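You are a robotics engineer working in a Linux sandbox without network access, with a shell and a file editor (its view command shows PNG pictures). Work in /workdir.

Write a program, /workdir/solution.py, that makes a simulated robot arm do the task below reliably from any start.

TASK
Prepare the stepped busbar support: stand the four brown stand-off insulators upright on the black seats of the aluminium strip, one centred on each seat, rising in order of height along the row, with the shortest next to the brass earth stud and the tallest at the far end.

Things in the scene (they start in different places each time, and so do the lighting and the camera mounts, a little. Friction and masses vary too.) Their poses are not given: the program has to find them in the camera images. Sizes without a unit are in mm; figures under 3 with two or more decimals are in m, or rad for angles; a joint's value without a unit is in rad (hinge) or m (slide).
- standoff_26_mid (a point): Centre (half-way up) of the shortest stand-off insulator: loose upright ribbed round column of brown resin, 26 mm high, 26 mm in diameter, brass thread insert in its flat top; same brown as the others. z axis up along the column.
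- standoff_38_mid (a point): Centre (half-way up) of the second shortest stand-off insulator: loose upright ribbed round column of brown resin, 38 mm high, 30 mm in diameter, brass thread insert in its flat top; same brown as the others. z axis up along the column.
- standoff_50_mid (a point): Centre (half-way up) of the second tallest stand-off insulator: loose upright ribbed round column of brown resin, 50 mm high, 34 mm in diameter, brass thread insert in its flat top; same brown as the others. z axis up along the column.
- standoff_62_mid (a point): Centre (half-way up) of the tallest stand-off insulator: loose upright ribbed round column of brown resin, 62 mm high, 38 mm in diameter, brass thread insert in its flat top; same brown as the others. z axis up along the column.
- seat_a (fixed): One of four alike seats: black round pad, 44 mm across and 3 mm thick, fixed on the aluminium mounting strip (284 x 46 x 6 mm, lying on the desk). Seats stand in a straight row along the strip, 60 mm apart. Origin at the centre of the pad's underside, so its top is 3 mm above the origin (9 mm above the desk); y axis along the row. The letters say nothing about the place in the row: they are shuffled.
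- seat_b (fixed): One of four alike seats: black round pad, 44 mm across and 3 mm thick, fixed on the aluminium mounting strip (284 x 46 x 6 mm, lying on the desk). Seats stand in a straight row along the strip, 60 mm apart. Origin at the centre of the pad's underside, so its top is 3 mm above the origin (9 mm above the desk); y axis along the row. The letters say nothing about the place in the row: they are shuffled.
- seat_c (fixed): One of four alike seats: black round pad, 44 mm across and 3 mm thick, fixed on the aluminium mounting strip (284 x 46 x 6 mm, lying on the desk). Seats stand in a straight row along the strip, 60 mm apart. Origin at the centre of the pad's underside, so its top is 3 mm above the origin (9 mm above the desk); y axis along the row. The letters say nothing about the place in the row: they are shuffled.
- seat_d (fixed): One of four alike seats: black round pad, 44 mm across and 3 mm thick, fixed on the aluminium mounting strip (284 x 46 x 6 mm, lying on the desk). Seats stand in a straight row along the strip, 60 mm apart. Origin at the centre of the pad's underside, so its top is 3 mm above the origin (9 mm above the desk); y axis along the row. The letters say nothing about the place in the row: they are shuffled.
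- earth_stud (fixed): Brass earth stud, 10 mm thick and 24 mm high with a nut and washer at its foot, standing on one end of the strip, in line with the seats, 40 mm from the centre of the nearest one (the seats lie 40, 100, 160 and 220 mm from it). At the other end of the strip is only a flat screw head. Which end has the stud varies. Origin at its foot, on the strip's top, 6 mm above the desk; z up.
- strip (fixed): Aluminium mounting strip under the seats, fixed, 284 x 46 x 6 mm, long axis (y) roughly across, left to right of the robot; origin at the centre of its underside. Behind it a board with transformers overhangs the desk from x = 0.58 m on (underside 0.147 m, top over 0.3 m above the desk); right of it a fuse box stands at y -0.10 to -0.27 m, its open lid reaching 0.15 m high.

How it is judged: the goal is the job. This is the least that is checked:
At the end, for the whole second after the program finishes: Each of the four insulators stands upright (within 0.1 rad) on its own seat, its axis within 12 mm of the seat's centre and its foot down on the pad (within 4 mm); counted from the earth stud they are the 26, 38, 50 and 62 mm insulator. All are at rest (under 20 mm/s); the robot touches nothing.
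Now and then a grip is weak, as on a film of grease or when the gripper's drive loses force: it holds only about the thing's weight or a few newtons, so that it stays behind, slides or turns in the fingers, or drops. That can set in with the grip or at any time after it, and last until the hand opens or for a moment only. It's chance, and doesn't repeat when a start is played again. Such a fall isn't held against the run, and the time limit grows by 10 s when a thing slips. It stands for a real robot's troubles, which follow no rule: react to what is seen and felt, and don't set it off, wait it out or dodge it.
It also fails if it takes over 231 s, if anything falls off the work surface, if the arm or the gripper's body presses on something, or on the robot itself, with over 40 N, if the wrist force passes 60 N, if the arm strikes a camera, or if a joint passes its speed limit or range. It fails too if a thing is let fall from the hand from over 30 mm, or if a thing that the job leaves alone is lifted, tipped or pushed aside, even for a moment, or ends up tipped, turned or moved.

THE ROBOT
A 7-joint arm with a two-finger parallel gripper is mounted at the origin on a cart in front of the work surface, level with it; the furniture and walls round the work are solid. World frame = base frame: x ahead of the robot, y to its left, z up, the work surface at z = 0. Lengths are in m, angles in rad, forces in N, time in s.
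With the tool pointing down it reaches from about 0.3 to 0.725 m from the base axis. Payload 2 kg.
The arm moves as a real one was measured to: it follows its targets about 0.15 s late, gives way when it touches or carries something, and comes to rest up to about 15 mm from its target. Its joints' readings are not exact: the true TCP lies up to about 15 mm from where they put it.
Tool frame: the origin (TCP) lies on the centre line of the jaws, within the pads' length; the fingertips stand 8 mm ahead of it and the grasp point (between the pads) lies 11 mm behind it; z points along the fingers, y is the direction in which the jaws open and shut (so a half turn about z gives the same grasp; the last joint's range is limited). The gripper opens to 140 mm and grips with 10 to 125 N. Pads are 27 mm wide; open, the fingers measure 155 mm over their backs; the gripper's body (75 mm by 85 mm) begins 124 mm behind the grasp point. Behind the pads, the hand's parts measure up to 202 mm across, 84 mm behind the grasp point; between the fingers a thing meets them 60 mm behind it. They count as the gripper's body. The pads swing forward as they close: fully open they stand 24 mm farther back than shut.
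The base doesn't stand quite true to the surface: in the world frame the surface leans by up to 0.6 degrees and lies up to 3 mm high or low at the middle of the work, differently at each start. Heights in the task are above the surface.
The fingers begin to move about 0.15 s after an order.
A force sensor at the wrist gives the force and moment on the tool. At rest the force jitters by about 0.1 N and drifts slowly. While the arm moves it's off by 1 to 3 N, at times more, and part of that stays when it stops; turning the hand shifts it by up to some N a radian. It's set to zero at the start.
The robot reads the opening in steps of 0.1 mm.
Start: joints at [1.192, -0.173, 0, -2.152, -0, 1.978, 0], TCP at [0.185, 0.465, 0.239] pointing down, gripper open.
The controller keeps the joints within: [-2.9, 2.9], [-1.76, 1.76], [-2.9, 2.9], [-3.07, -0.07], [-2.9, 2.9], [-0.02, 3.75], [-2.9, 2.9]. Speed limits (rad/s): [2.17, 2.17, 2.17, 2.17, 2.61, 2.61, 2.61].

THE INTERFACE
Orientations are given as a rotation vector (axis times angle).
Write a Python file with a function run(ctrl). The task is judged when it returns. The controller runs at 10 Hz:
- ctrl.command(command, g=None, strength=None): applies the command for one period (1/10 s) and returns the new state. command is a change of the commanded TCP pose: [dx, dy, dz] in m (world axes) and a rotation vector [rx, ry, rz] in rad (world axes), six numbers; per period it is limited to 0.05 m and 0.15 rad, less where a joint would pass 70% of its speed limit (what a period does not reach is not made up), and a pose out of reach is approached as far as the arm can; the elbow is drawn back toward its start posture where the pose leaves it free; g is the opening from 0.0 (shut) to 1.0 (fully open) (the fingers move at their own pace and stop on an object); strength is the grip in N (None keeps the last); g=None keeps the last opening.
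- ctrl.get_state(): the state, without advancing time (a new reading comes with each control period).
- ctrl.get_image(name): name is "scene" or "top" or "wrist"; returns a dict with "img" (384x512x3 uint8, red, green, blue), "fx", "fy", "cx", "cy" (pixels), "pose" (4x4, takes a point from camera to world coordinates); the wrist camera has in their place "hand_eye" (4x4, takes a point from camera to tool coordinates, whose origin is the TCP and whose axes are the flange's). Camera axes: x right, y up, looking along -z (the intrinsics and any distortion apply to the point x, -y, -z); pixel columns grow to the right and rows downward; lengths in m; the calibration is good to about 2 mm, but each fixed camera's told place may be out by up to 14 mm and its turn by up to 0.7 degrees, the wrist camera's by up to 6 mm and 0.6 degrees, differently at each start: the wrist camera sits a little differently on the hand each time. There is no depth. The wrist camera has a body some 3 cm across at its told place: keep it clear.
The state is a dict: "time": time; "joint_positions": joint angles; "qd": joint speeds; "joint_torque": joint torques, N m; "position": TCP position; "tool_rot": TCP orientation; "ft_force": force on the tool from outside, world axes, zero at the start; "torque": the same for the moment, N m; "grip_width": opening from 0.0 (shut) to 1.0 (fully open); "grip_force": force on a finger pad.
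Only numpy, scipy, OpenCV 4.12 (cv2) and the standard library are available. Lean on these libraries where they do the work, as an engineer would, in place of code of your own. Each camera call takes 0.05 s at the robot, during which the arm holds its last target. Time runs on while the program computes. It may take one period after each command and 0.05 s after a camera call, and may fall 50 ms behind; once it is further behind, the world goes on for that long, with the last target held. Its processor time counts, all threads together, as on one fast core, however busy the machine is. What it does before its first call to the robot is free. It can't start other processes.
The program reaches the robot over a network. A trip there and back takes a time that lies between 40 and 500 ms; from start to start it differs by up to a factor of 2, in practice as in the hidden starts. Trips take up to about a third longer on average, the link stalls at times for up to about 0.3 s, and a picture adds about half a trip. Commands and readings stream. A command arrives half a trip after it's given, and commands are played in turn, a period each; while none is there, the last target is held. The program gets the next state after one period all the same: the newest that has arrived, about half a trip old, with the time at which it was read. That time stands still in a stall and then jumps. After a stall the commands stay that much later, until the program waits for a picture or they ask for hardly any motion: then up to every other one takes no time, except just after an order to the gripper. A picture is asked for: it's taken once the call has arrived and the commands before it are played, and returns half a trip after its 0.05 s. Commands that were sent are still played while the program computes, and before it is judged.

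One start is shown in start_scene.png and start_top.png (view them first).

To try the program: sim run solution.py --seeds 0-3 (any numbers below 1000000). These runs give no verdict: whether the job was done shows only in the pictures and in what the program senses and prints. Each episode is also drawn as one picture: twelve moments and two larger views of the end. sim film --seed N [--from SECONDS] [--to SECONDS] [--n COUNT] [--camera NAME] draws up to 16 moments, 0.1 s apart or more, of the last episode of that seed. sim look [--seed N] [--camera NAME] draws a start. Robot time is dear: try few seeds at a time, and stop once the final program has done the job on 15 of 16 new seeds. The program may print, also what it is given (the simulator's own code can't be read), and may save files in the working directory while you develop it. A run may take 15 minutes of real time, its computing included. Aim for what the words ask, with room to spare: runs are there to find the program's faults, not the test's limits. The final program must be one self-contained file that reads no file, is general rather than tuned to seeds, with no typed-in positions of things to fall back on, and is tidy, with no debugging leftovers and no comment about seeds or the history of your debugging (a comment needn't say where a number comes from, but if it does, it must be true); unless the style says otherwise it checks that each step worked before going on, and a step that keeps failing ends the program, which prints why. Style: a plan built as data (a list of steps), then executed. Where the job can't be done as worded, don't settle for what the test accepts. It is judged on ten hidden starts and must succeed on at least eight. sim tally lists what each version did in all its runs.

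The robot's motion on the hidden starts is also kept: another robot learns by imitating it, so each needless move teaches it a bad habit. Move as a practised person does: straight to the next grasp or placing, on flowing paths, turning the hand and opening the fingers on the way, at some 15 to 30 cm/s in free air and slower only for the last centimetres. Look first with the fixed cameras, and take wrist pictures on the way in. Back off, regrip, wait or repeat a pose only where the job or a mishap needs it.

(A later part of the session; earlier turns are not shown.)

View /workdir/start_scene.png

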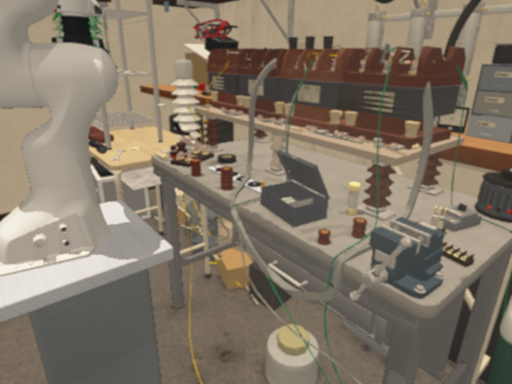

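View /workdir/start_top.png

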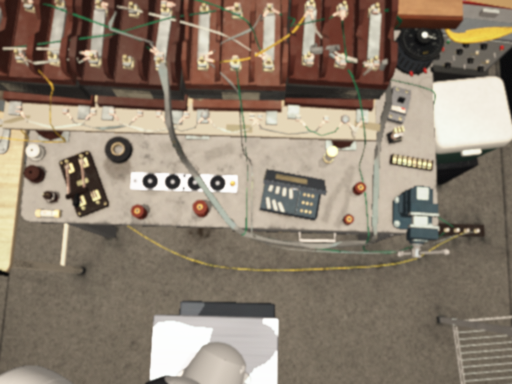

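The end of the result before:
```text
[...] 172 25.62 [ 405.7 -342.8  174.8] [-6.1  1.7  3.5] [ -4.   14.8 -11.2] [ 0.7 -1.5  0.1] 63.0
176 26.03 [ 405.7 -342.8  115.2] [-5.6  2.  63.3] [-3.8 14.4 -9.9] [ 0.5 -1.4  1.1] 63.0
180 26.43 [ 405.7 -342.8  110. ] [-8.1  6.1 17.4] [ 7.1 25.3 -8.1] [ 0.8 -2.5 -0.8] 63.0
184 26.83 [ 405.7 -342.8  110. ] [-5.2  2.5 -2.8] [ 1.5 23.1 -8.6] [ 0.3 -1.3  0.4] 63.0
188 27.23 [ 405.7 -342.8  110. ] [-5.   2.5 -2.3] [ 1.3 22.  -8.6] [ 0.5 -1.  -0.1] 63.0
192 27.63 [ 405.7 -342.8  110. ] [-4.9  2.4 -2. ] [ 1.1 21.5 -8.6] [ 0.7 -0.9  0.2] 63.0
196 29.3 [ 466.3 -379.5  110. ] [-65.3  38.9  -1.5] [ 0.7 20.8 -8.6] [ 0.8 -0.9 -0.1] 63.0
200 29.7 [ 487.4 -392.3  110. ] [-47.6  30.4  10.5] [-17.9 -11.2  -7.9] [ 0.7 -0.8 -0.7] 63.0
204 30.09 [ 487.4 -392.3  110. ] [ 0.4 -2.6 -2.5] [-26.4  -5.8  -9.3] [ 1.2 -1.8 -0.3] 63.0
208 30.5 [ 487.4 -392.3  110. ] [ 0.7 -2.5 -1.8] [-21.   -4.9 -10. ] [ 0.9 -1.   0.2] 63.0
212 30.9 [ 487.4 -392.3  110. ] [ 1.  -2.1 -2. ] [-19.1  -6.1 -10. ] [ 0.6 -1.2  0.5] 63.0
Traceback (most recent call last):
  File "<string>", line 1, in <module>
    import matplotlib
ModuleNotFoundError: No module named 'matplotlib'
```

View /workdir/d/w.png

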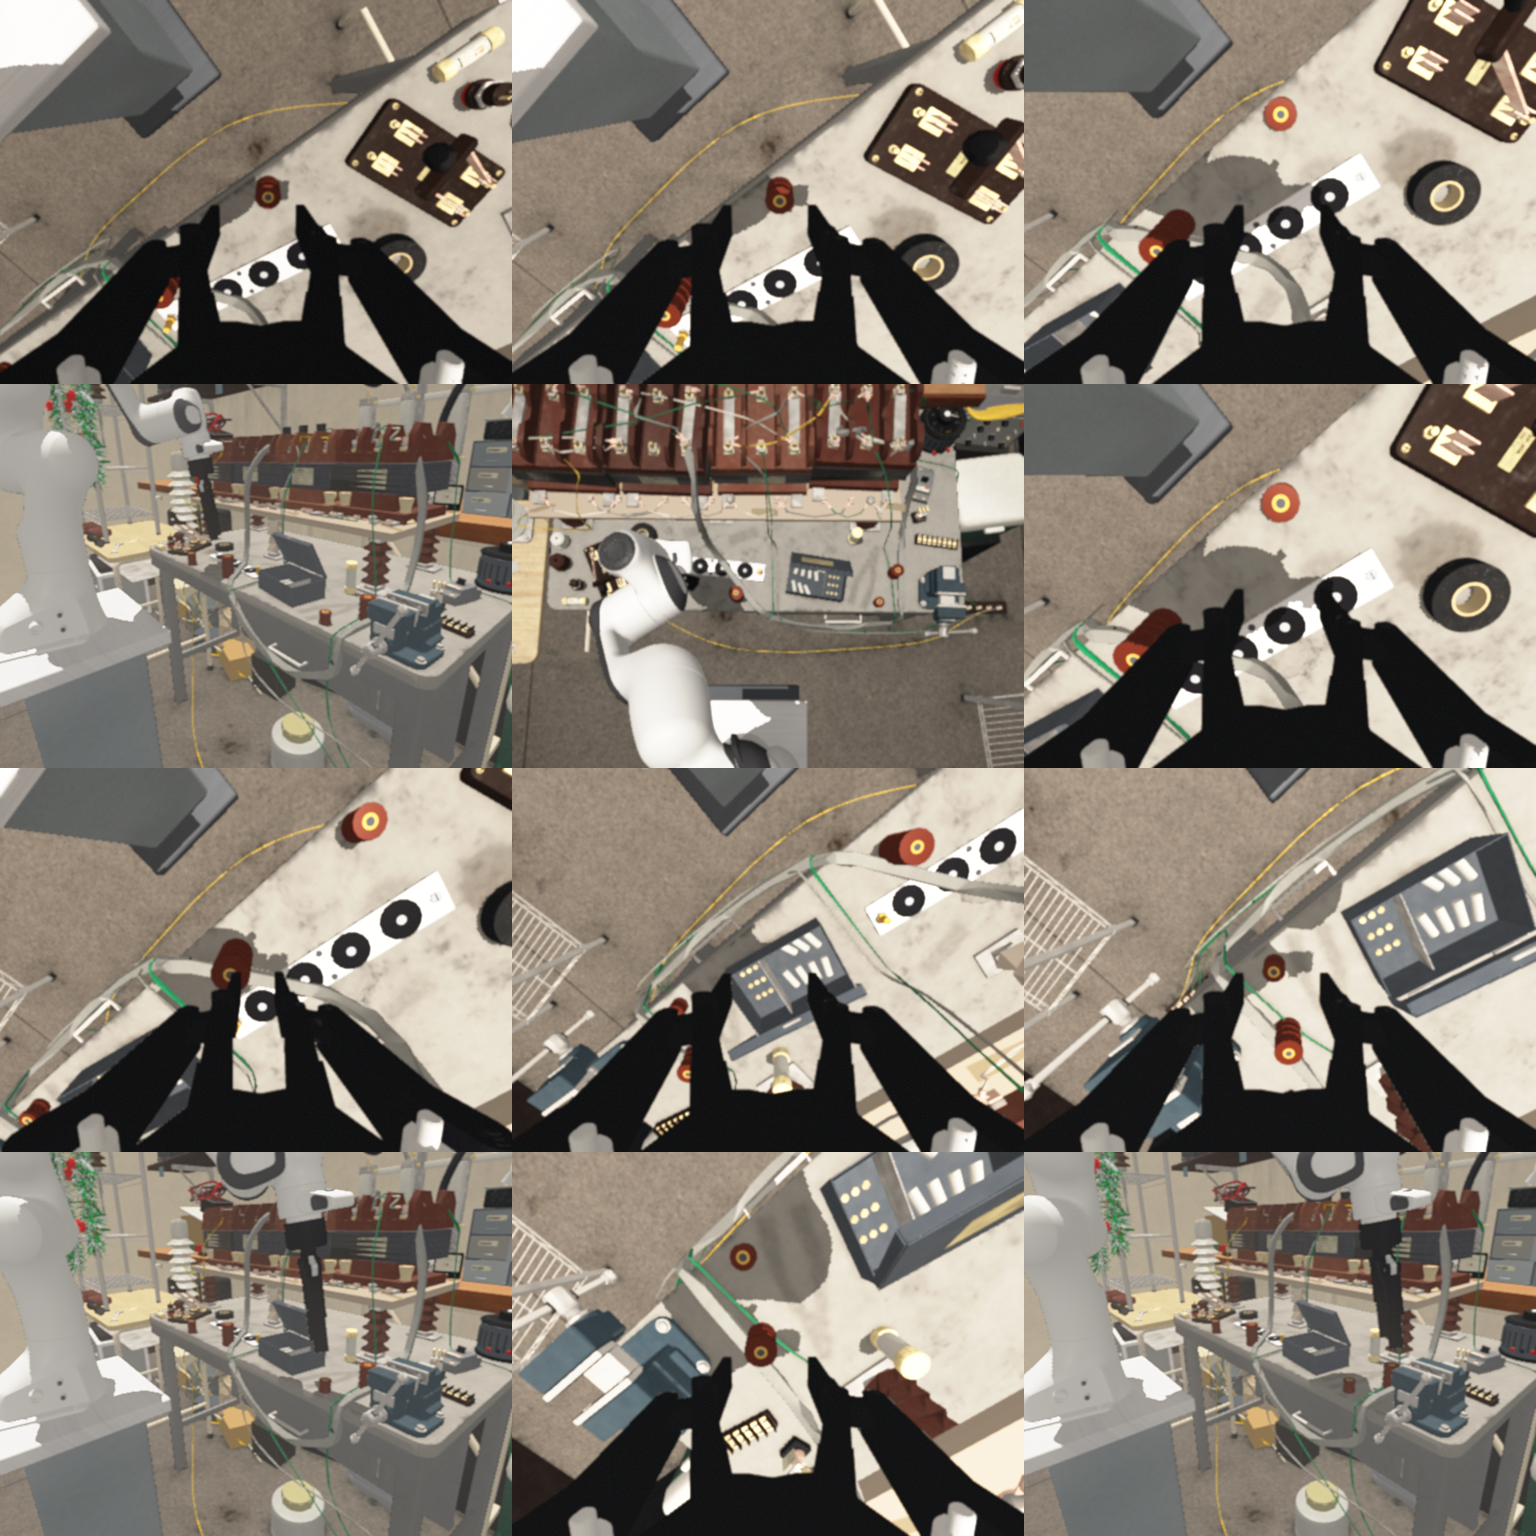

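```bash
cd /workdir; cat > an2.py <<'E'
import pickle,glob,cv2,numpy as np
F=sorted(glob.glob('d/e_*.pkl'))
T=[]
for f in F:
  log,pics=pickle.load(open(f,'rb'))
  for c in pics:
    if c['n']!='wrist': continue
    im=c['img'].astype(float); red=(im[...,0]-im[...,1])/(im[...,0]+im[...,1]+10)
    n,l,st,ce=cv2.connectedComponentsWithStats((red>0.2).astype('u1'))
    for i in range(1,n):
        if 400<st[i,4]<3000: T.append(cv2.resize(cv2.getRectSubPix(c['img'],(64,64),tuple(np.round(ce[i])+.5)),None,fx=4,fy=4,interpolation=cv2.INTER_NEAREST))
T=T[::3][:18]
cv2.imwrite('d/w.png',np.vstack([np.hstack(T[6*k:6*k+6]) for k in range(3)])[...,::-1])
for t in T[:6]: print(t[128,::12].tolist())
D=[pickle.load(open(f,'rb')) for f in sorted(glob.glob('d/g_*.pkl'))]
cv2.imwrite('d/s.png',np.vstack([np.hstack([d['wrist']['img'][180:] for d in D[3*k:3*k+3]]) for k in range(4)])[...,::-1])
print([d['state']['time'] for d in D]); print([d['wrist']['hand_eye'][0,3] for d in D])
E
python3 an2.py
```

View /workdir/d/w.png

View /workdir/d/s.png

```text
[[227, 217, 198], [228, 219, 202], [230, 222, 205], [225, 212, 195], [164, 97, 81], [151, 62, 41], [238, 180, 89], [249, 216, 111], [226, 158, 76], [149, 60, 40], [141, 57, 40], [68, 27, 21], [64, 28, 21], [94, 38, 27], [69, 29, 22], [74, 31, 25], [90, 65, 58], [174, 164, 150], [128, 121, 111], [120, 114, 104], [109, 103, 94], [87, 83, 78]]
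[[15, 16, 16], [14, 14, 15], [14, 13, 13], [15, 14, 15], [16, 17, 17], [15, 16, 15], [13, 15, 15], [30, 26, 17], [204, 152, 70], [145, 75, 39], [125, 50, 33], [126, 51, 33], [116, 46, 31], [50, 23, 17], [14, 16, 15], [15, 13, 13], [11, 11, 12], [9, 9, 12], [11, 14, 14], [12, 13, 13], [14, 15, 16], [11, 11, 12]]
[[161, 151, 139], [192, 180, 167], [212, 202, 186], [220, 209, 192], [206, 195, 179], [139, 90, 77], [179, 86, 64], [178, 85, 63], [249, 202, 103], [250, 225, 142], [137, 138, 139], [137, 137, 139], [255, 237, 140], [240, 175, 96], [190, 95, 72], [190, 96, 73], [211, 183, 164], [229, 221, 203], [230, 222, 205], [230, 222, 205], [231, 223, 205], [230, 222, 205]]
[[214, 208, 192], [211, 205, 190], [213, 207, 191], [215, 209, 193], [196, 187, 172], [76, 42, 33], [66, 28, 21], [67, 30, 23], [66, 29, 21], [66, 28, 22], [67, 28, 22], [65, 28, 19], [65, 28, 21], [66, 30, 23], [74, 31, 23], [47, 24, 21], [18, 17, 17], [13, 17, 16], [18, 17, 19], [17, 19, 20], [17, 14, 16], [14, 15, 15]]
[[170, 158, 146], [199, 188, 172], [141, 132, 120], [91, 75, 66], [65, 29, 22], [66, 29, 23], [63, 28, 22], [177, 93, 72], [203, 111, 87], [201, 109, 86], [249, 201, 108], [255, 247, 146], [161, 150, 138], [156, 148, 141], [255, 237, 141], [250, 205, 107], [187, 94, 70], [184, 92, 68], [202, 157, 138], [227, 218, 201], [222, 210, 195], [219, 209, 191]]
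[[218, 211, 194], [219, 210, 196], [215, 206, 192], [211, 203, 188], [144, 131, 118], [72, 31, 22], [71, 31, 21], [72, 31, 22], [70, 32, 21], [71, 31, 22], [69, 31, 22], [73, 31, 22], [72, 31, 22], [70, 30, 23], [70, 31, 22], [70, 30, 21], [92, 67, 58], [121, 113, 102], [119, 110, 102], [202, 190, 174], [232, 223, 206], [231, 223, 207]]
[1.5083, 1.8083, 1.55, 1.5917, 2.175, 1.6167, 1.4083, 2.175, 1.7, 2.0083, 1.3333, 1.9083]
[np.float64(-0.06711638222262634), np.float64(-0.06711685884412943), np.float64(-0.06711279458014846), np.float64(-0.06711653317194483), np.float64(-0.067112674357451), np.float64(-0.06711777755381826), np.float64(-0.06711731046989272), np.float64(-0.06712051781319317), np.float64(-0.0671143510335393), np.float64(-0.06710862740188961), np.float64(-0.06711464360228747), np.float64(-0.0671152463826476)]
```

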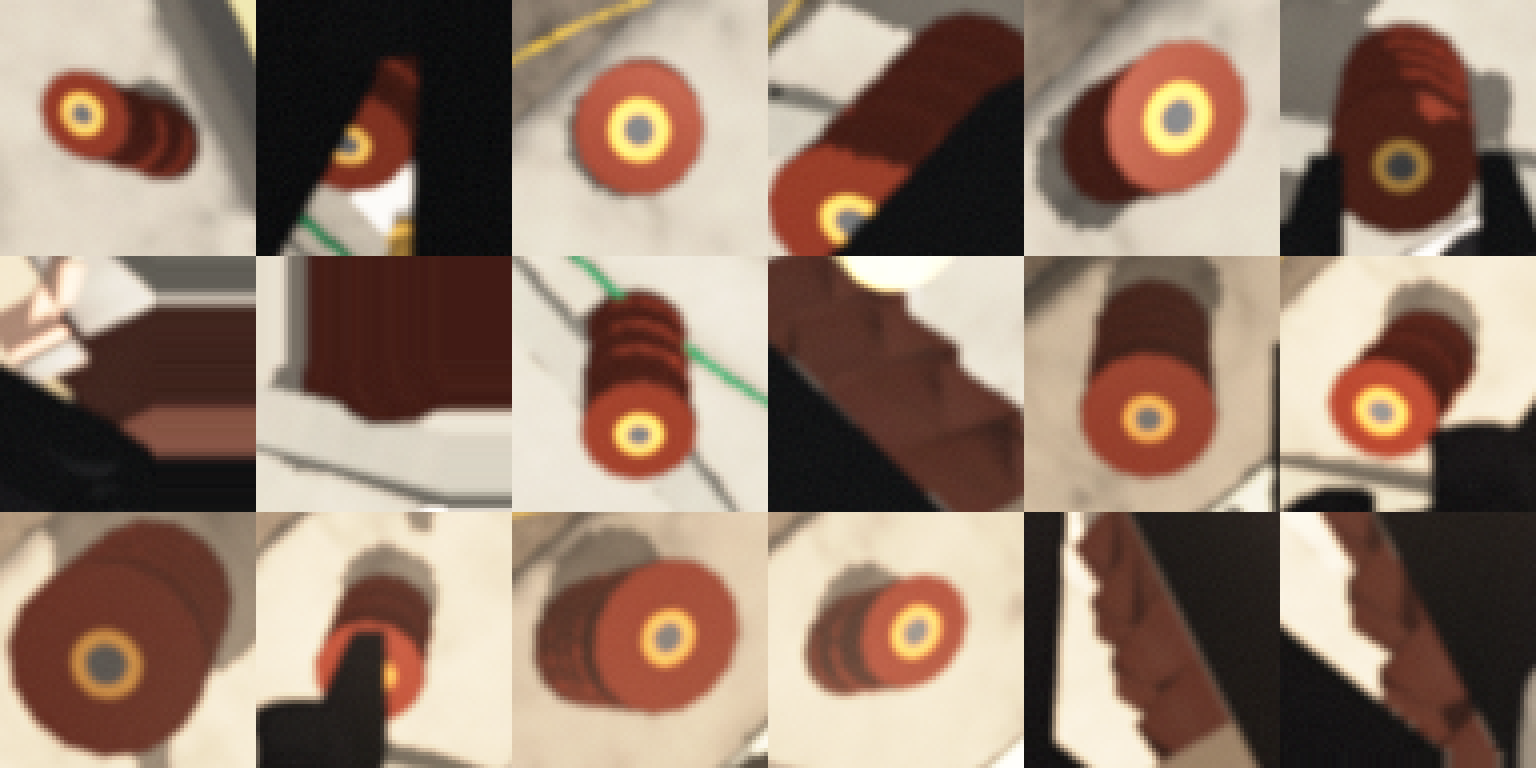

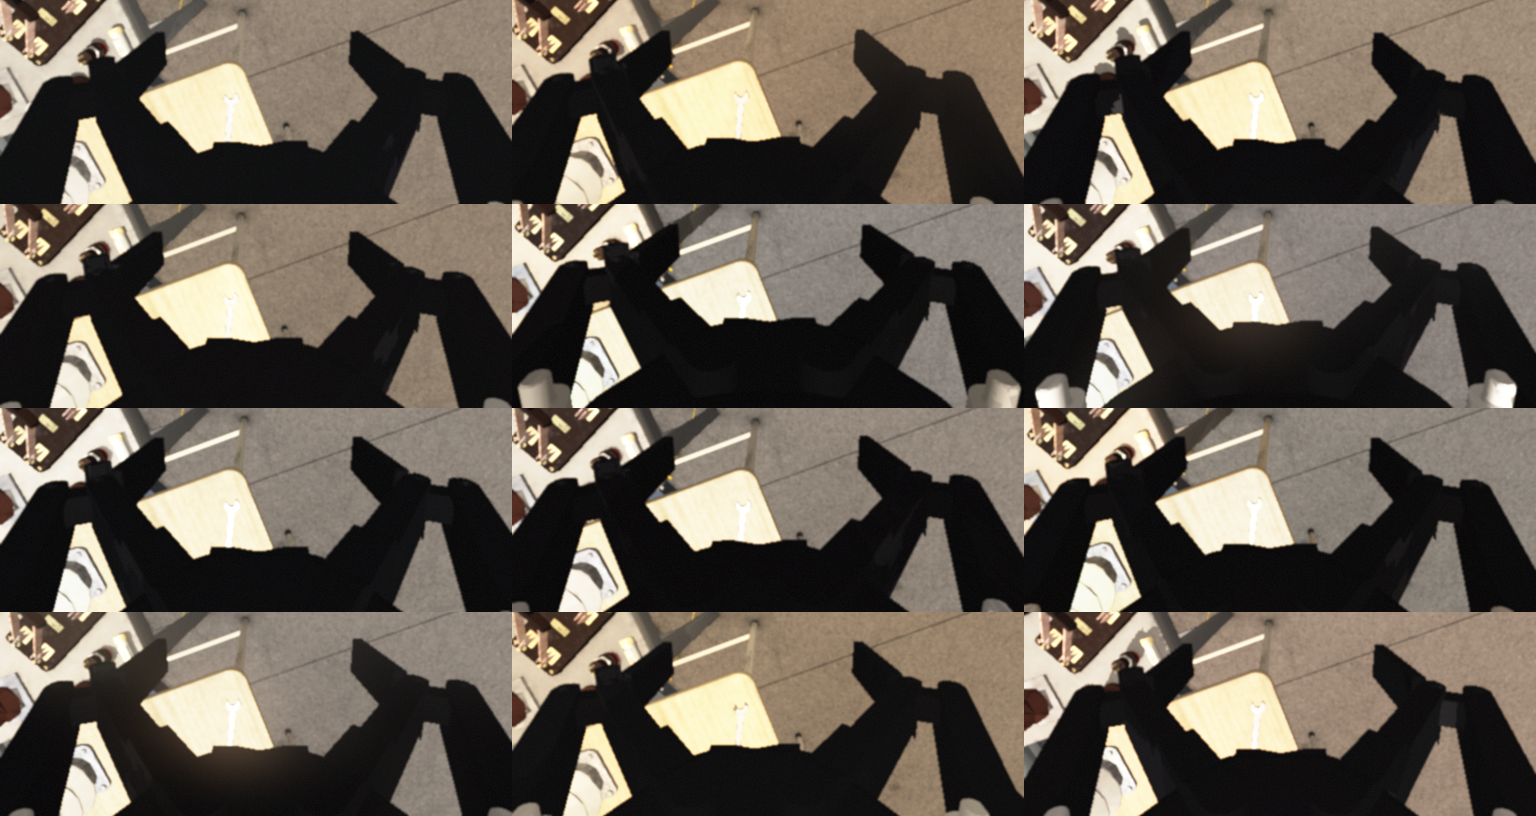

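```bash
cd /workdir; mkdir -p src; cat > src/a_head.py <<'E'
"""Stand four stand-off insulators on the seats of a strip, rising from the earth stud.

The top camera gives the layout. From it a plan is built as a list of steps and then
executed. Each grasp and each placing is refined by one wrist picture on the way in.
A step that fails leads to a fresh look and a new plan. Units: m, rad, N, s.
"""
from dataclasses import dataclass, replace
from itertools import product

import cv2
import numpy as np
from scipy.ndimage import binary_fill_holes
from scipy.optimize import least_squares
from scipy.spatial.transform import Rotation, Slerp

cv2.setNumThreads(1)

# The parts.
HEIGHTS = np.array([0.026, 0.038, 0.050, 0.062])
DIAMETERS = np.array([0.026, 0.030, 0.034, 0.038])
SEAT_ALONG = np.array([-0.09, -0.03, 0.03, 0.09])    # from the strip's middle
STUD_ALONG = -0.13
SEAT_RADIUS = 0.022
SEAT_DOT_RADIUS = 0.0055                             # bright centre of a seat
SEAT_TOP = 0.009

# The hand.
FULL_OPENING = 0.14
PAD_HALF_WIDTH = 0.0135
TIP_AHEAD = 0.008
OPEN_TIP_AHEAD = TIP_AHEAD - 0.024

UP = np.array([0.0, 0.0, 1.0])


def unit(v):
    return v / np.linalg.norm(v, axis=-1, keepdims=True)


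def level(angle):
    """Horizontal unit vector(s) at an angle from the x axis."""
    return np.stack([np.cos(angle), np.sin(angle), np.zeros_like(angle)], -1)


CIRCLE = level(np.linspace(0, 2 * np.pi, 48, endpoint=False))


@dataclass
class Column:
    """An insulator: rank in height, centre, and unit axis from foot to top."""
    rank: int
    centre: np.ndarray
    axis: np.ndarray

    @property
    def height(self):
        return HEIGHTS[self.rank]

    @property
    def radius(self):
        return DIAMETERS[self.rank] / 2

    @property
    def foot(self):
        return self.centre - self.axis * self.height / 2

    @property
    def top(self):
        return self.centre + self.axis * self.height / 2

    @property
    def upright(self):
        return self.axis[2] > 0.7

    @property
    def lying(self):
        return abs(self.axis[2]) <= 0.7

    @property
    def rest_height(self):
        """Height of the centre above whatever it rests on."""
        return self.radius if self.lying else self.height / 2

    def rims(self):
        u = unit(np.cross(self.axis, np.eye(3)[np.argmin(np.abs(self.axis))]))
        rim = self.radius * CIRCLE[:, :2] @ np.array([u, np.cross(self.axis, u)])
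        return np.vstack([self.foot + rim, self.top + rim])

    def moved(self, rotation, shift):
        return Column(self.rank, rotation.apply(self.centre) + shift, rotation.apply(self.axis))


@dataclass
class Strip:
    """Middle of the row at the height of the seats' tops, and its heading from the stud."""
    centre: np.ndarray
    heading: float

    def at(self, along):
        return self.centre + np.multiply.outer(along, level(self.heading))

    def seat(self, rank):
        return self.at(SEAT_ALONG[rank])


E
cat > src/b_see.py <<'E'
# ---------------------------------------------------------------- seeing

class View:
    """A picture together with its camera's intrinsics and pose."""

    def __init__(self, shot, pose):
        self.image = shot["img"].astype(np.float32)
        self.focal = np.array([shot["fx"], -shot["fy"]])
        self.middle = np.array([shot["cx"], shot["cy"]])
        self.axes, self.eye = pose[:3, :3], pose[:3, 3]

    def project(self, points):
        local = (points - self.eye) @ self.axes
        return self.middle + self.focal * local[..., :2] / -local[..., 2:]

    def on_plane(self, pixel, z):
        ray = self.axes @ np.r_[(pixel - self.middle) / self.focal, -1]
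        return self.eye + ray * (z - self.eye[2]) / ray[2]

    def colours(self, pixels):
        """Interpolated colours at a two-dimensional array of pixels."""
        return cv2.remap(self.image, pixels.astype(np.float32), None, cv2.INTER_LINEAR,
                         borderMode=cv2.BORDER_REPLICATE)

    def edges(self, pixels, normals, reach):
        """Half-way colour crossings along the normals, and the colours inside and outside."""
        steps = np.linspace(-reach, reach, 25)
        line = self.colours(pixels[:, None] + steps[:, None] * normals[:, None])
        inside, outside = line[:, 0], line[:, -1]
        change = outside - inside
        share = np.einsum("ijk,ik->ij", line - inside[:, None], change)
        share /= (change ** 2).sum(1, keepdims=True) + 1e-6
        k = np.maximum(np.argmax(share > 0.5, axis=1), 1)
        before, after = share[np.arange(len(k)), k - 1], share[np.arange(len(k)), k]
        part = np.clip((0.5 - before) / (after - before + 1e-6), 0, 1)
        offset = steps[k - 1] + part * (steps[1] - steps[0])
        return pixels + offset[:, None] * normals, inside, outside


def calibrate_hand_eye(shot):
    """Shift the wrist camera's told place so that the open fingertips are where it sees them."""
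    told = np.array(shot["hand_eye"], float)
    view = View(shot, told)
    points, found, normals = [], [], []
    for side in (1, -1):
        corner = np.array([-PAD_HALF_WIDTH, side * FULL_OPENING / 2, OPEN_TIP_AHEAD])
        window = np.round(view.project(corner)) + np.mgrid[-16:17, -16:17].T
        grey = view.colours(window).mean(-1)
        dark = window[grey < np.percentile(grey, 3) + 20]
        shift = dark[np.argmax(dark @ [side, -1])] - view.project(corner)
        inner_edge = corner + np.outer(np.linspace(0.004, 0.016, 6), [1, 0, 0])
        near_edge = corner + np.outer(np.linspace(0.002, 0.005, 6), [0, side, 0])
        for edge, normal in ((inner_edge, [side, 0]), (near_edge, [0, -1])):
            points.append(edge)
            normals.append(np.tile(normal, (len(edge), 1)))
            found.append(view.edges(view.project(edge) + shift, normals[-1], 3.5)[0])
    points, found, normals = map(np.vstack, (points, found, normals))
    fit = least_squares(lambda d: ((view.project(points - d) - found) * normals).sum(1),
                        np.zeros(3), x_scale=1e-3, loss="soft_l1")
    if np.linalg.norm(fit.x) < 0.012:
        told[:3, 3] += fit.x
    return told


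def match_strip(view, centre, half_span, headings, heights):
    """Best match of the row of seats to the picture, seen on horizontal planes."""
    cell = 0.002

    def grid(half_x, half_y):
        nx, ny = round(half_x / cell), round(half_y / cell)
        return np.moveaxis(np.mgrid[-nx:nx + 1, -ny:ny + 1, 0:1][..., 0], 0, -1) * cell

    patch, area = grid(0.06, 0.12), grid(0.06 + half_span[0], 0.12 + half_span[1])
    planes = [np.log(view.colours(view.project(area + [*centre[:2], z])).mean(-1) + 40)
              for z in heights]
    best_score, best = -np.inf, None
    for heading in headings:
        seats = Strip(np.zeros(3), heading).at(SEAT_ALONG)
        r = np.linalg.norm(patch[:, :, None] - seats, axis=-1).min(-1)
        outside = np.maximum(r - SEAT_RADIUS, SEAT_DOT_RADIUS - r) / 0.003
        template = (outside * np.exp(-outside ** 2 / 2)).astype(np.float32)
        template -= np.abs(template) * template.sum() / np.abs(template).sum()
        for z, plane in zip(heights, planes):
            _, score, _, (j, i) = cv2.minMaxLoc(cv2.matchTemplate(plane, template, cv2.TM_CCORR))
            if score > best_score:
                best_score = score
                best = Strip(area[i, j] - patch[0, 0] + [*centre[:2], z], heading)
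    return best


def fit_strip(view, guess, doubt):
    """Refine a strip on the visible rims of its seats; None if too little of them shows."""
    def rims(x):
        seats = Strip(x[:3], x[3]).at(SEAT_ALONG)[:, None]
        side_shows = ((view.eye - seats) * CIRCLE).sum(-1, keepdims=True) > SEAT_RADIUS
        return view.project(seats + SEAT_RADIUS * CIRCLE - 0.003 * UP * side_shows)

    x = prior = np.r_[guess.centre, guess.heading]
    sigma = np.array([doubt, doubt, doubt, 0.02])
    normals = unit(rims(x) - rims(x).mean(1, keepdims=True)).reshape(-1, 2)
    pixel = np.linalg.norm(view.eye - guess.centre) / view.focal[0]
    for reach in (0.006, 0.004, 0.002):
        found, inside, outside = view.edges(rims(x).reshape(-1, 2), normals, max(reach / pixel, 2))
        good = (outside[:, 1] > 1.5 * inside[:, 1] + 15) & (inside[:, 0] < 1.3 * inside[:, 1] + 4)
        if good.sum() < 16:
            return None

        def residuals(x):
            misses = ((rims(x).reshape(-1, 2) - found) * normals).sum(1)
            return np.r_[misses[good] / 0.5, (x - prior) / sigma]

        fit = least_squares(residuals, x, x_scale=sigma, loss="cauchy", max_nfev=12)
        x = fit.x
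    return Strip(x[:3], x[3]) if (np.abs(fit.fun[:-4]) < 1.5).sum() >= 16 else None


def find_strip(view):
    """The strip in a top picture, headed away from the brass stud."""
    headings = np.pi / 2 + np.linspace(-0.3, 0.3, 13)
    strip = fit_strip(view, match_strip(view, [0.45, 0], [0.13, 0.4], headings, [SEAT_TOP]), 0.003)
    if strip is None:
        return None
    strip.centre = view.on_plane(view.project(strip.centre), SEAT_TOP)
    ends = strip.at(np.array([STUD_ALONG, -STUD_ALONG])) + 0.008 * UP
    disc = np.vstack([r * CIRCLE for r in (0.002, 0.004, 0.006, 0.008)])
    colours = view.colours(view.project(ends[:, None] + disc))
    brass = np.percentile(colours[..., 0] - colours[..., 2], 85, axis=1)
    return strip if brass[0] > brass[1] else replace(strip, heading=strip.heading - np.pi)


@dataclass
class Blob:
    """A patch of brown resin: its middle, unhidden outline and brass insert, in pixels."""
    middle: np.ndarray
    area: float
    outline: np.ndarray
    insert: np.ndarray


def brown_blobs(view):
    red, green, blue = np.moveaxis(view.image, -1, 0)
    brown = (red > 1.4 * green + 6) & (red - green > 1.2 * (green - blue))
    contours, _ = cv2.findContours(brown.astype(np.uint8), cv2.RETR_EXTERNAL, cv2.CHAIN_APPROX_NONE)
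    blobs = []
    for contour in contours:
        hull = cv2.convexHull(contour)
        area = cv2.contourArea(hull)
        if not 30 < area < 9000:
            continue
        points = contour[:, 0].astype(float)
        tangents = np.roll(points, -3, 0) - np.roll(points, 3, 0)
        normals = unit(tangents[:, ::-1] * [-1, 1] + 1e-6)
        outline, _, outside = view.edges(points + 0.3 * normals, normals, 2.0 if area < 300 else 2.5)
        convex = np.array([cv2.pointPolygonTest(hull, tuple(p), True) < 1.5 for p in points])
        free = convex & (outside[:, 1] > 45)
        if free.sum() < 10:
            continue
        left, top, width, height = cv2.boundingRect(hull)
        box = np.s_[top:top + height, left:left + width]
        body = cv2.fillConvexPoly(np.zeros((height, width), np.uint8), hull - [left, top], 1)
        body = cv2.erode(body, np.ones((3, 3), np.uint8), borderValue=0) > 0
        brass = body & (green[box] > 0.6 * red[box]) & (green[box] > 1.35 * blue[box] + 8)
        insert = None
        if brass.sum() >= max(3, 0.008 * area):
            insert = np.argwhere(binary_fill_holes(brass)).mean(0)[::-1] + [left, top]
        blobs.append(Blob(np.argwhere(body).mean(0)[::-1] + [left, top], area, outline[free], insert))
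    return blobs


def outline_misses(view, blob, column):
    """Signed distances in pixels from a blob's outline and insert to those of a column."""
    rims = view.project(column.rims())
    hull = rims[cv2.convexHull(rims.astype(np.float32), returnPoints=False)[:, 0]]
    normals = unit((np.roll(hull, -1, 0) - hull)[:, ::-1] * [1, -1])
    misses = (blob.outline @ normals.T - (hull * normals).sum(1)).max(1)
    if blob.insert is None:
        return misses
    return np.r_[misses, np.tile(view.project(column.top) - blob.insert, 6)]


def fit_column(view, blob, model, sigma):
    """Fit model(x), with x about zero to within sigma; gives the column and its mean miss."""
    sigma = np.array(sigma)
    fit = least_squares(lambda x: np.r_[outline_misses(view, blob, model(x * sigma)) / 0.7, x],
                        np.zeros(len(sigma)), loss="soft_l1", max_nfev=20, ftol=1e-3)
    column = model(fit.x * sigma)
    return column, np.abs(outline_misses(view, blob, column)).mean()


def fit_resting(view, blob, guess, height_doubt):
    """Fit a column that stands or lies like the guess, at about the guess's height."""
    start = view.on_plane(blob.middle, guess.centre[2])

    def model(x):
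        return Column(guess.rank, start + x[:3], Rotation.from_rotvec(x[3] * UP).apply(guess.axis))

    return fit_column(view, blob, model, [0.02, 0.02, height_doubt, 1.0])


def standing(rank, foot):
    return Column(rank, foot + UP * HEIGHTS[rank] / 2, UP)


E
cat src/a_head.py src/b_see.py > per.py; cat > an3.py <<'E'
import pickle,glob,time
from per import *
np.set_printoptions(precision=1,suppress=True,linewidth=200)
D=[pickle.load(open(f,'rb')) for f in sorted(glob.glob('d/g_*.pkl'))]
H=np.array([(calibrate_hand_eye(d['wrist'])-d['wrist']['hand_eye'])[:3,3]*1e3 for d in D]);print(H.T,H.mean(0),H.std(0))
def cols(v,pr=True):
    out=[]
    for b in brown_blobs(v):
        p=v.on_plane(b.middle,.02)
        if .3<p[0]<.58 and abs(p[1])<.6:
            r=[fit_resting(v,b,standing(k,np.zeros(3)),1e-4) for k in range(4)]
            if pr: print('   ',p*1e3,b.area,b.insert is not None,np.array([x[1] for x in r])*10)
            if b.insert is not None: out.append(min(r,key=lambda x:x[1])[0])
    return out
for d in D:
    v=View(d['top'],d['top']['pose']); t=time.time(); s=find_strip(v); print(s.centre*1e3,np.degrees(s.heading),time.time()-t); cols(v)
for f in sorted(glob.glob('d/e_*.pkl')):
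    log,pics=pickle.load(open(f,'rb')); he=calibrate_hand_eye(pics[1]); v=View(pics[0],pics[0]['pose']); s=find_strip(v); C=cols(v,0); print(s,[(c.rank,c.foot*1e3) for c in C])
    for c in pics[2:]:
        if c['n']!='wrist': continue
        T=np.eye(4);T[:3,:3]=Rotation.from_rotvec(c['s']['tool_rot']).as_matrix();T[:3,3]=c['s']['position']; v=View(c,T@he)
        t=time.time();m=match_strip(v,s.centre,[.028,.028],[s.heading],s.centre[2]+np.linspace(-.016,.016,5)); m2=fit_strip(v,m,.01)
        print(T[:3,3]*1e3,'strip',m.centre*1e3,m2 and (m2.centre*1e3,round(np.degrees(m2.heading),1)),round(time.time()-t,3))
        B=brown_blobs(v)
        for k in C:
            b=min(B,key=lambda b:np.linalg.norm(b.middle-v.project(k.centre)))
            if np.linalg.norm(b.middle-v.project(k.centre))<30:
                t=time.time();r,e=fit_resting(v,b,k,.02); print('       ',k.rank,r.foot*1e3,round(e,2),b.insert is not None,len(b.outline),round(time.time()-t,3))
E
python3 an3.py
```

```text
[[-3.3 -2.3 -4.2  0.2  4.6  1.8 -0.5 -0.5 -1.3  0.7 -3.1 -4.7]
 [ 1.4 -3.8  1.3 -0.   1.6  0.1  1.7 -1.3 -1.6  2.7 -4.   2.5]
 [ 1.8  1.3 -0.8  3.1 -2.  -4.5  4.9  1.8  1.5  1.8 -2.7 -1.9]] [-1.1  0.   0.3] [2.6 2.2 2.6]
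[506.5  92.8   9. ] 84.18142538504186 0.06956338882446289
    [ 408.1 -348.1   20. ] 58.5 True [ 2.   7.5 14.6 20.6]
    [411.9 203.   20. ] 91.0 True [ 5.7  4.3 11.5 19.2]
    [432.   25.5  20. ] 145.0 True [19.7 12.   4.4  3.8]
    [ 490.3 -397.    20. ] 140.0 True [14.8  5.6  3.6 12. ]
    [520.9 502.   20. ] 129.5 False [16.9  9.6  4.7  3. ]
[483.3 158.2   9. ] 95.16046129382455 0.05078744888305664
    [ 391.6 -329.5   20. ] 132.0 True [13.7  5.4  3.2 11.3]
    [402.7 179.   20. ] 181.5 True [22.1 13.4  4.9  4.3]
    [409.   73.4  20. ] 90.5 True [ 6.7  2.2  7.9 15.2]
    [ 470.8 -351.7   20. ] 54.5 True [ 2.5  9.6 16.9 23.1]
    [495.5 510.1  20. ] 182.0 False [27.  14.   6.2 10.3]
[503.5  99.2   9. ] -94.64632019277569 0.04759788513183594
    [416.5 211.6  20. ] 128.5 True [14.4  6.7  2.5 10. ]
    [ 416.1 -337.    20. ] 92.5 True [ 5.9  3.3  9.7 17. ]
    [435.2  61.5  20. ] 48.0 True [ 8.1 14.1 20.  24.5]
    [521.5 508.2  20. ] 132.5 False [16.4  9.   3.8  2.7]
    [ 500.1 -381.2   20. ] 186.5 True [23.8 14.6  5.6  3.6]
[488.1  80.3   9. ] -88.83386561819154 0.04733014106750488
    [400.9 207.5  20. ] 179.5 True [22.7 13.7  5.9  4.4]
    [ 411.2 -373.2   20. ] 119.0 True [13.3  5.2  3.5 11.2]
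    [420.1  10.2  20. ] 71.5 True [ 5.2  2.3  8.7 15.6]
    [ 490.1 -384.5   20. ] 49.0 True [ 2.6  8.8 15.5 21.3]
    [505.7 487.2  20. ] 127.0 False [14.8  8.4  3.6  2.7]
[498.  128.9   9. ] 87.00663827499696 0.04899716377258301
    [398.6 182.2  20. ] 53.5 True [10.2 15.9 22.1 27.2]
    [ 397.8 -342.9   20. ] 86.0 True [ 6.4  2.6  9.  16.4]
    [423.   14.6  20. ] 116.5 True [13.3  6.1  2.5  9.2]
    [ 479.8 -398.1   20. ] 182.5 True [22.8 13.4  4.8  5.1]
    [508.2 490.1  20. ] 177.0 False [26.9 14.2  5.9  9.5]
[491.  112.1   9. ] 84.62349451443663 0.04896211624145508
    [ 388.5 -336.7   20. ] 53.5 True [ 7.3 13.7 20.3 25.1]
    [404.9 207.9  20. ] 182.5 True [22.8 13.9  5.3  3.8]
    [412.7  79.4  20. ] 83.0 True [ 6.3  1.2  8.1 15.3]
    [498.8 493.7  20. ] 174.0 False [24.8 12.7  5.1  6.9]
    [ 472.7 -390.3   20. ] 138.0 True [14.2  5.2  3.9 12.3]
[494.5  95.    9. ] -90.53617954744742 0.04503655433654785
    [ 410.  -355.9   20. ] 33.0 True [ 9.6 15.1 20.5 27.9]
    [402.9 205.9  20. ] 115.5 True [ 9.4  6.3  8.1 15.4]
    [423.8  33.6  20. ] 139.5 True [16.6  9.4  5.7  6.6]
    [ 483.3 -378.9   20. ] 75.0 True [ 5.6  7.1 13.6 19.3]
    [504.  496.5  20. ] 120.0 False [14.8  8.8  4.6  3.9]
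[498.  138.7   9. ] 87.13935704284002 0.041033267974853516
    [ 413.1 -356.    20. ] 35.5 True [ 8.5 13.7 19.7 26.1]
    [411.7 177.7  20. ] 181.5 True [22.8 13.9  5.2  3.8]
    [426.2  31.6  20. ] 118.0 True [13.   5.5  2.5  9.8]
    [ 492.6 -372.6   20. ] 87.5 True [ 6.2  2.7  9.8 17.3]
    [507.8 502.   20. ] 147.0 False [17.6 10.3  5.3  2.8]
[493.4 137.9   9. ] -86.23964430659356 0.04697084426879883
    [404.9 194.5  20. ] 137.0 True [15.   6.8  2.1  9.7]
    [ 400.3 -344.7   20. ] 88.5 True [ 6.6  1.8  9.  16.6]
    [424.   18.2  20. ] 160.5 True [20.9 13.2  5.9  3. ]
    [ 478.5 -401.1   20. ] 57.5 True [ 5.4 12.1 17.8 22.6]
    [508.1 488.4  20. ] 186.5 False [28.4 15.5  5.5  9.3]
[513.6  99.2   9. ] 92.8872038053791 0.04461407661437988
    [ 413.4 -352.4   20. ] 56.0 True [ 2.   7.9 14.9 20.4]
    [414.8 167.1  20. ] 85.0 True [ 5.2  4.6 11.4 18.6]
    [437.9  61.7  20. ] 152.5 True [20.2 12.3  5.3  4. ]
    [ 506.9 -404.3   20. ] 133.0 True [13.3  4.9  4.5 12.4]
    [522.5 498.3  20. ] 154.0 False [22.9 11.6  5.3  8.6]
[500.8  94.5   9. ] -94.42046153062587 0.044979095458984375
    [401.7 176.7  20. ] 118.0 True [13.1  5.1  3.1 10.7]
    [ 401.7 -338.7   20. ] 48.5 True [11.5 17.8 22.6 24.9]
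    [421.5  38.1  20. ] 158.5 True [21.5 13.9  6.4  2.6]
    [ 481.7 -397.6   20. ] 88.5 True [ 5.8  3.1 10.5 17.9]
[469.  108.5   9. ] -95.6086463421275 0.044277191162109375
    [379.6 216.1  20. ] 58.0 True [ 4.4 10.4 17.2 22.6]
    [ 386.7 -365.1   20. ] 99.5 True [ 4.9  3.5 11.2 18.8]
    [404.1  20.5  20. ] 115.5 True [11.8  4.3  3.4 10.9]
    [ 472.6 -372.6   20. ] 198.5 True [23.5 13.9  4.7  4.7]
    [488.3 495.   20. ] 130.5 False [15.6  9.2  3.7  3.1]
Strip(centre=array([0.5, 0.1, 0. ]), heading=np.float64(1.4692430419909157)) [(0, array([ 408.9, -349. ,   -0. ])), (1, array([411.8, 202.6,  -0. ])), (3, array([429.1,  24.2,  -0. ])), (2, array([ 488.6, -394.7,   -0. ]))]
[400.2 196.5 129.5] strip [506.5  84.8  17. ] (array([508. ,  82.4,  15.6]), np.float64(81.0)) 0.024
        0 [ 390.6 -346.5    8.6] 0.28 False 11 0.008
        1 [421.1 193.3 -10.3] 0.21 True 80 0.005
        3 [467.2 -68.5 -87.2] 0.41 True 29 0.011
[400.5 196.6 129.8] strip [512.5  86.8   9. ] (array([517.2,  83.2,   1.3]), np.float64(83.2)) 0.019
        1 [417.  196.9  -6.8] 0.2 True 80 0.007
        3 [453.1 -26.9 -45. ] 0.87 True 23 0.011
[403.  196.6  99.9] strip [506.5  92.8  17. ] (array([507.5,  92.3,  15.5]), np.float64(82.5)) 0.022
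        1 [416.4 197.5  -5.7] 0.2 True 93 0.006
        3 [450.7 -23.4 -35.9] 0.43 True 42 0.013
[473.6 148.3  99.5] strip [510.5  88.8   9. ] (array([508.7,  89.2,  12.4]), np.float64(83.6)) 0.022
        1 [412.3 199.1   3.3] 0.38 True 92 0.006
        3 [430.4  16.3  -0.2] 0.41 True 99 0.007
[473.2 149.5  58.7] strip [506.5  92.8  17. ] (array([507.5,  90.3,  13.3]), np.float64(83.4)) 0.023
        1 [411.4 200.1   2.5] 0.33 True 107 0.007
        3 [429.5  17.6   1. ] 0.58 True 91 0.008
[475.6 150.6  59.8] strip [506.5  92.8  17. ] (array([507.3,  90.3,  13.6]), np.float64(83.3)) 0.024
        1 [411.4 200.1   1.9] 0.32 True 107 0.006
        3 [429.5  17.8   1.2] 0.46 True 101 0.006
[429.2  23.6 108.4] strip [490.5  74.8  25. ] (array([493.1,  73.6,  20.7]), np.float64(84.1)) 0.023
        0 [ 399.6 -401.2   -8.5] 0.55 True 52 0.005
        1 [396.8 184.5   3.9] 0.33 True 119 0.009
        3 [415.8   0.1   3.3] 0.62 True 112 0.005
[427.8  24.9 108.5] strip [510.5  88.8   9. ] (array([510.5,  88.6,  11.9]), np.float64(84.1)) 0.025
        0 [ 414.7 -400.4  -22.3] 1.0 True 30 0.007
        1 [415.3 201.1  -4.3] 0.28 True 121 0.009
        3 [433.8  16.4  -5.7] 0.22 True 110 0.008
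[425.2 -20.3 181.6] strip [506.5  78.8  25. ] (array([505. ,  77. ,  28.7]), np.float64(84.5)) 0.022
        0 [ 410.1 -393.9    2.2] 0.35 True 56 0.007
        1 [410.4 191.    9.2] 0.27 True 105 0.007
        3 [429.5   6.8   7.4] 0.24 True 105 0.008
[ 413.  -178.7  180.3] strip [512.5  82.8   1. ] (array([512.5,  83.1,   1.3]), np.float64(84.1)) 0.022
        0 [ 414.7 -385.7  -24.4] 0.12 False 30 0.006
        3 [433.5  15.6  -8.9] 0.42 True 133 0.006
        2 [ 504.2 -444.6  -27.4] 0.38 True 40 0.01
[ 398.8 -341.3  179. ] strip [506.5  64.8   1. ] (array([514.3,  77. , -16.2]), np.float64(84.5)) 0.022
        0 [ 415.2 -386.1  -25.2] 0.11 True 54 0.006
        2 [ 497.8 -432.1  -17.3] 0.21 True 88 0.009
[ 400.9 -340.6  108.5] strip [486.5 112.8  25. ] None 0.008
        0 [ 412.3 -364.8  -12. ] 0.1 True 70 0.008
        2 [ 495.1 -412.1   -7.5] 0.24 True 112 0.009
[ 489.3 -393.5  107.9] strip [534.5  64.8  -7. ] None 0.008
        0 [ 407.7 -360.3  -10.5] 0.11 True 73 0.008
        2 [ 490.9 -408.3   -8.7] 0.23 True 109 0.008
Strip(centre=array([0.5, 0.2, 0. ]), heading=np.float64(1.6608633672938615)) [(2, array([ 390.7, -326.9,   -0. ])), (3, array([401.2, 175.5,  -0. ])), (1, array([408.7,  72.8,  -0. ])), (0, array([ 471.4, -352.9,   -0. ]))]
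[393.1 175.5 129.6] strip [509.3 130.2   9. ] (array([510.4, 131. ,   9.4]), np.float64(92.1)) 0.023
        3 [428.6 150.   -8.1] 0.21 True 122 0.008
        1 [427.2  48.4   0.4] 0.17 False 35 0.009
[393.1 175.6 129.6] strip [509.3 138.2   9. ] (array([508.3, 138.5,  11.3]), np.float64(94.5)) 0.025
        3 [425.9 154.3  -5.8] 0.17 True 122 0.011
        1 [434.7  44.6  -9. ] 0.64 True 40 0.008
[395.4 175.  100. ] strip [507.3 138.2   9. ] (array([507.9, 139.1,  11.3]), np.float64(94.6)) 0.03
        3 [424.9 155.1  -4.2] 0.2 True 137 0.008
        1 [437.5  39.9 -16.7] 0.65 True 40 0.008
[474.4 148.9  98.8] strip [507.3 138.2   9. ] (array([507.6, 138.2,   7.7]), np.float64(94.7)) 0.02
        1 [430.2  45.2 -11.3] 0.22 True 90 0.008
[473.2 149.4  58.7] strip [505.3 138.2   9. ] (array([506.6, 139.2,   8.3]), np.float64(94.8)) 0.02
        1 [429.1  46.6  -9. ] 0.44 True 79 0.007
[475.6 150.9  59.8] strip [505.3 140.2   9. ] (array([506.5, 139.3,   8.2]), np.float64(94.7)) 0.021
        1 [429.   46.9  -8.6] 0.42 True 87 0.009
[408.   73.7 108.8] strip [489.3 130.2  17. ] (array([488.8, 127.4,  19.3]), np.float64(94.9)) 0.021
[407.3  73.6 108.9] strip [509.3 138.2   9. ] (array([509.4, 138.4,   8.3]), np.float64(94.8)) 0.027
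        1 [434.3  48.1 -10.2] 0.14 True 89 0.008
[424.1 -18.3 179.7] strip [503.3 182.2  17. ] (array([502.7, 181.4,  19.1]), np.float64(95.1)) 0.018
[ 412.9 -178.7  180.3] strip [509.3 130.2   1. ] (array([512.6, 133.2,  -3.8]), np.float64(94.6)) 0.023
        2 [ 407.4 -363.     2.5] 0.19 False 22 0.008
[ 382.2 -324.7  179.1] strip [473.3 184.2  25. ] None 0.008
[ 385.7 -324.   110.3] strip [467.3 138.2  -7. ] None 0.008
        0 [ 495.  -391.8   -9.1] 0.19 True 68 0.008
[ 467.7 -349.   108.2] strip [511.3 130.2  -7. ] None 0.008
        0 [ 491.4 -389.4  -10.2] 0.1 True 70 0.009
```

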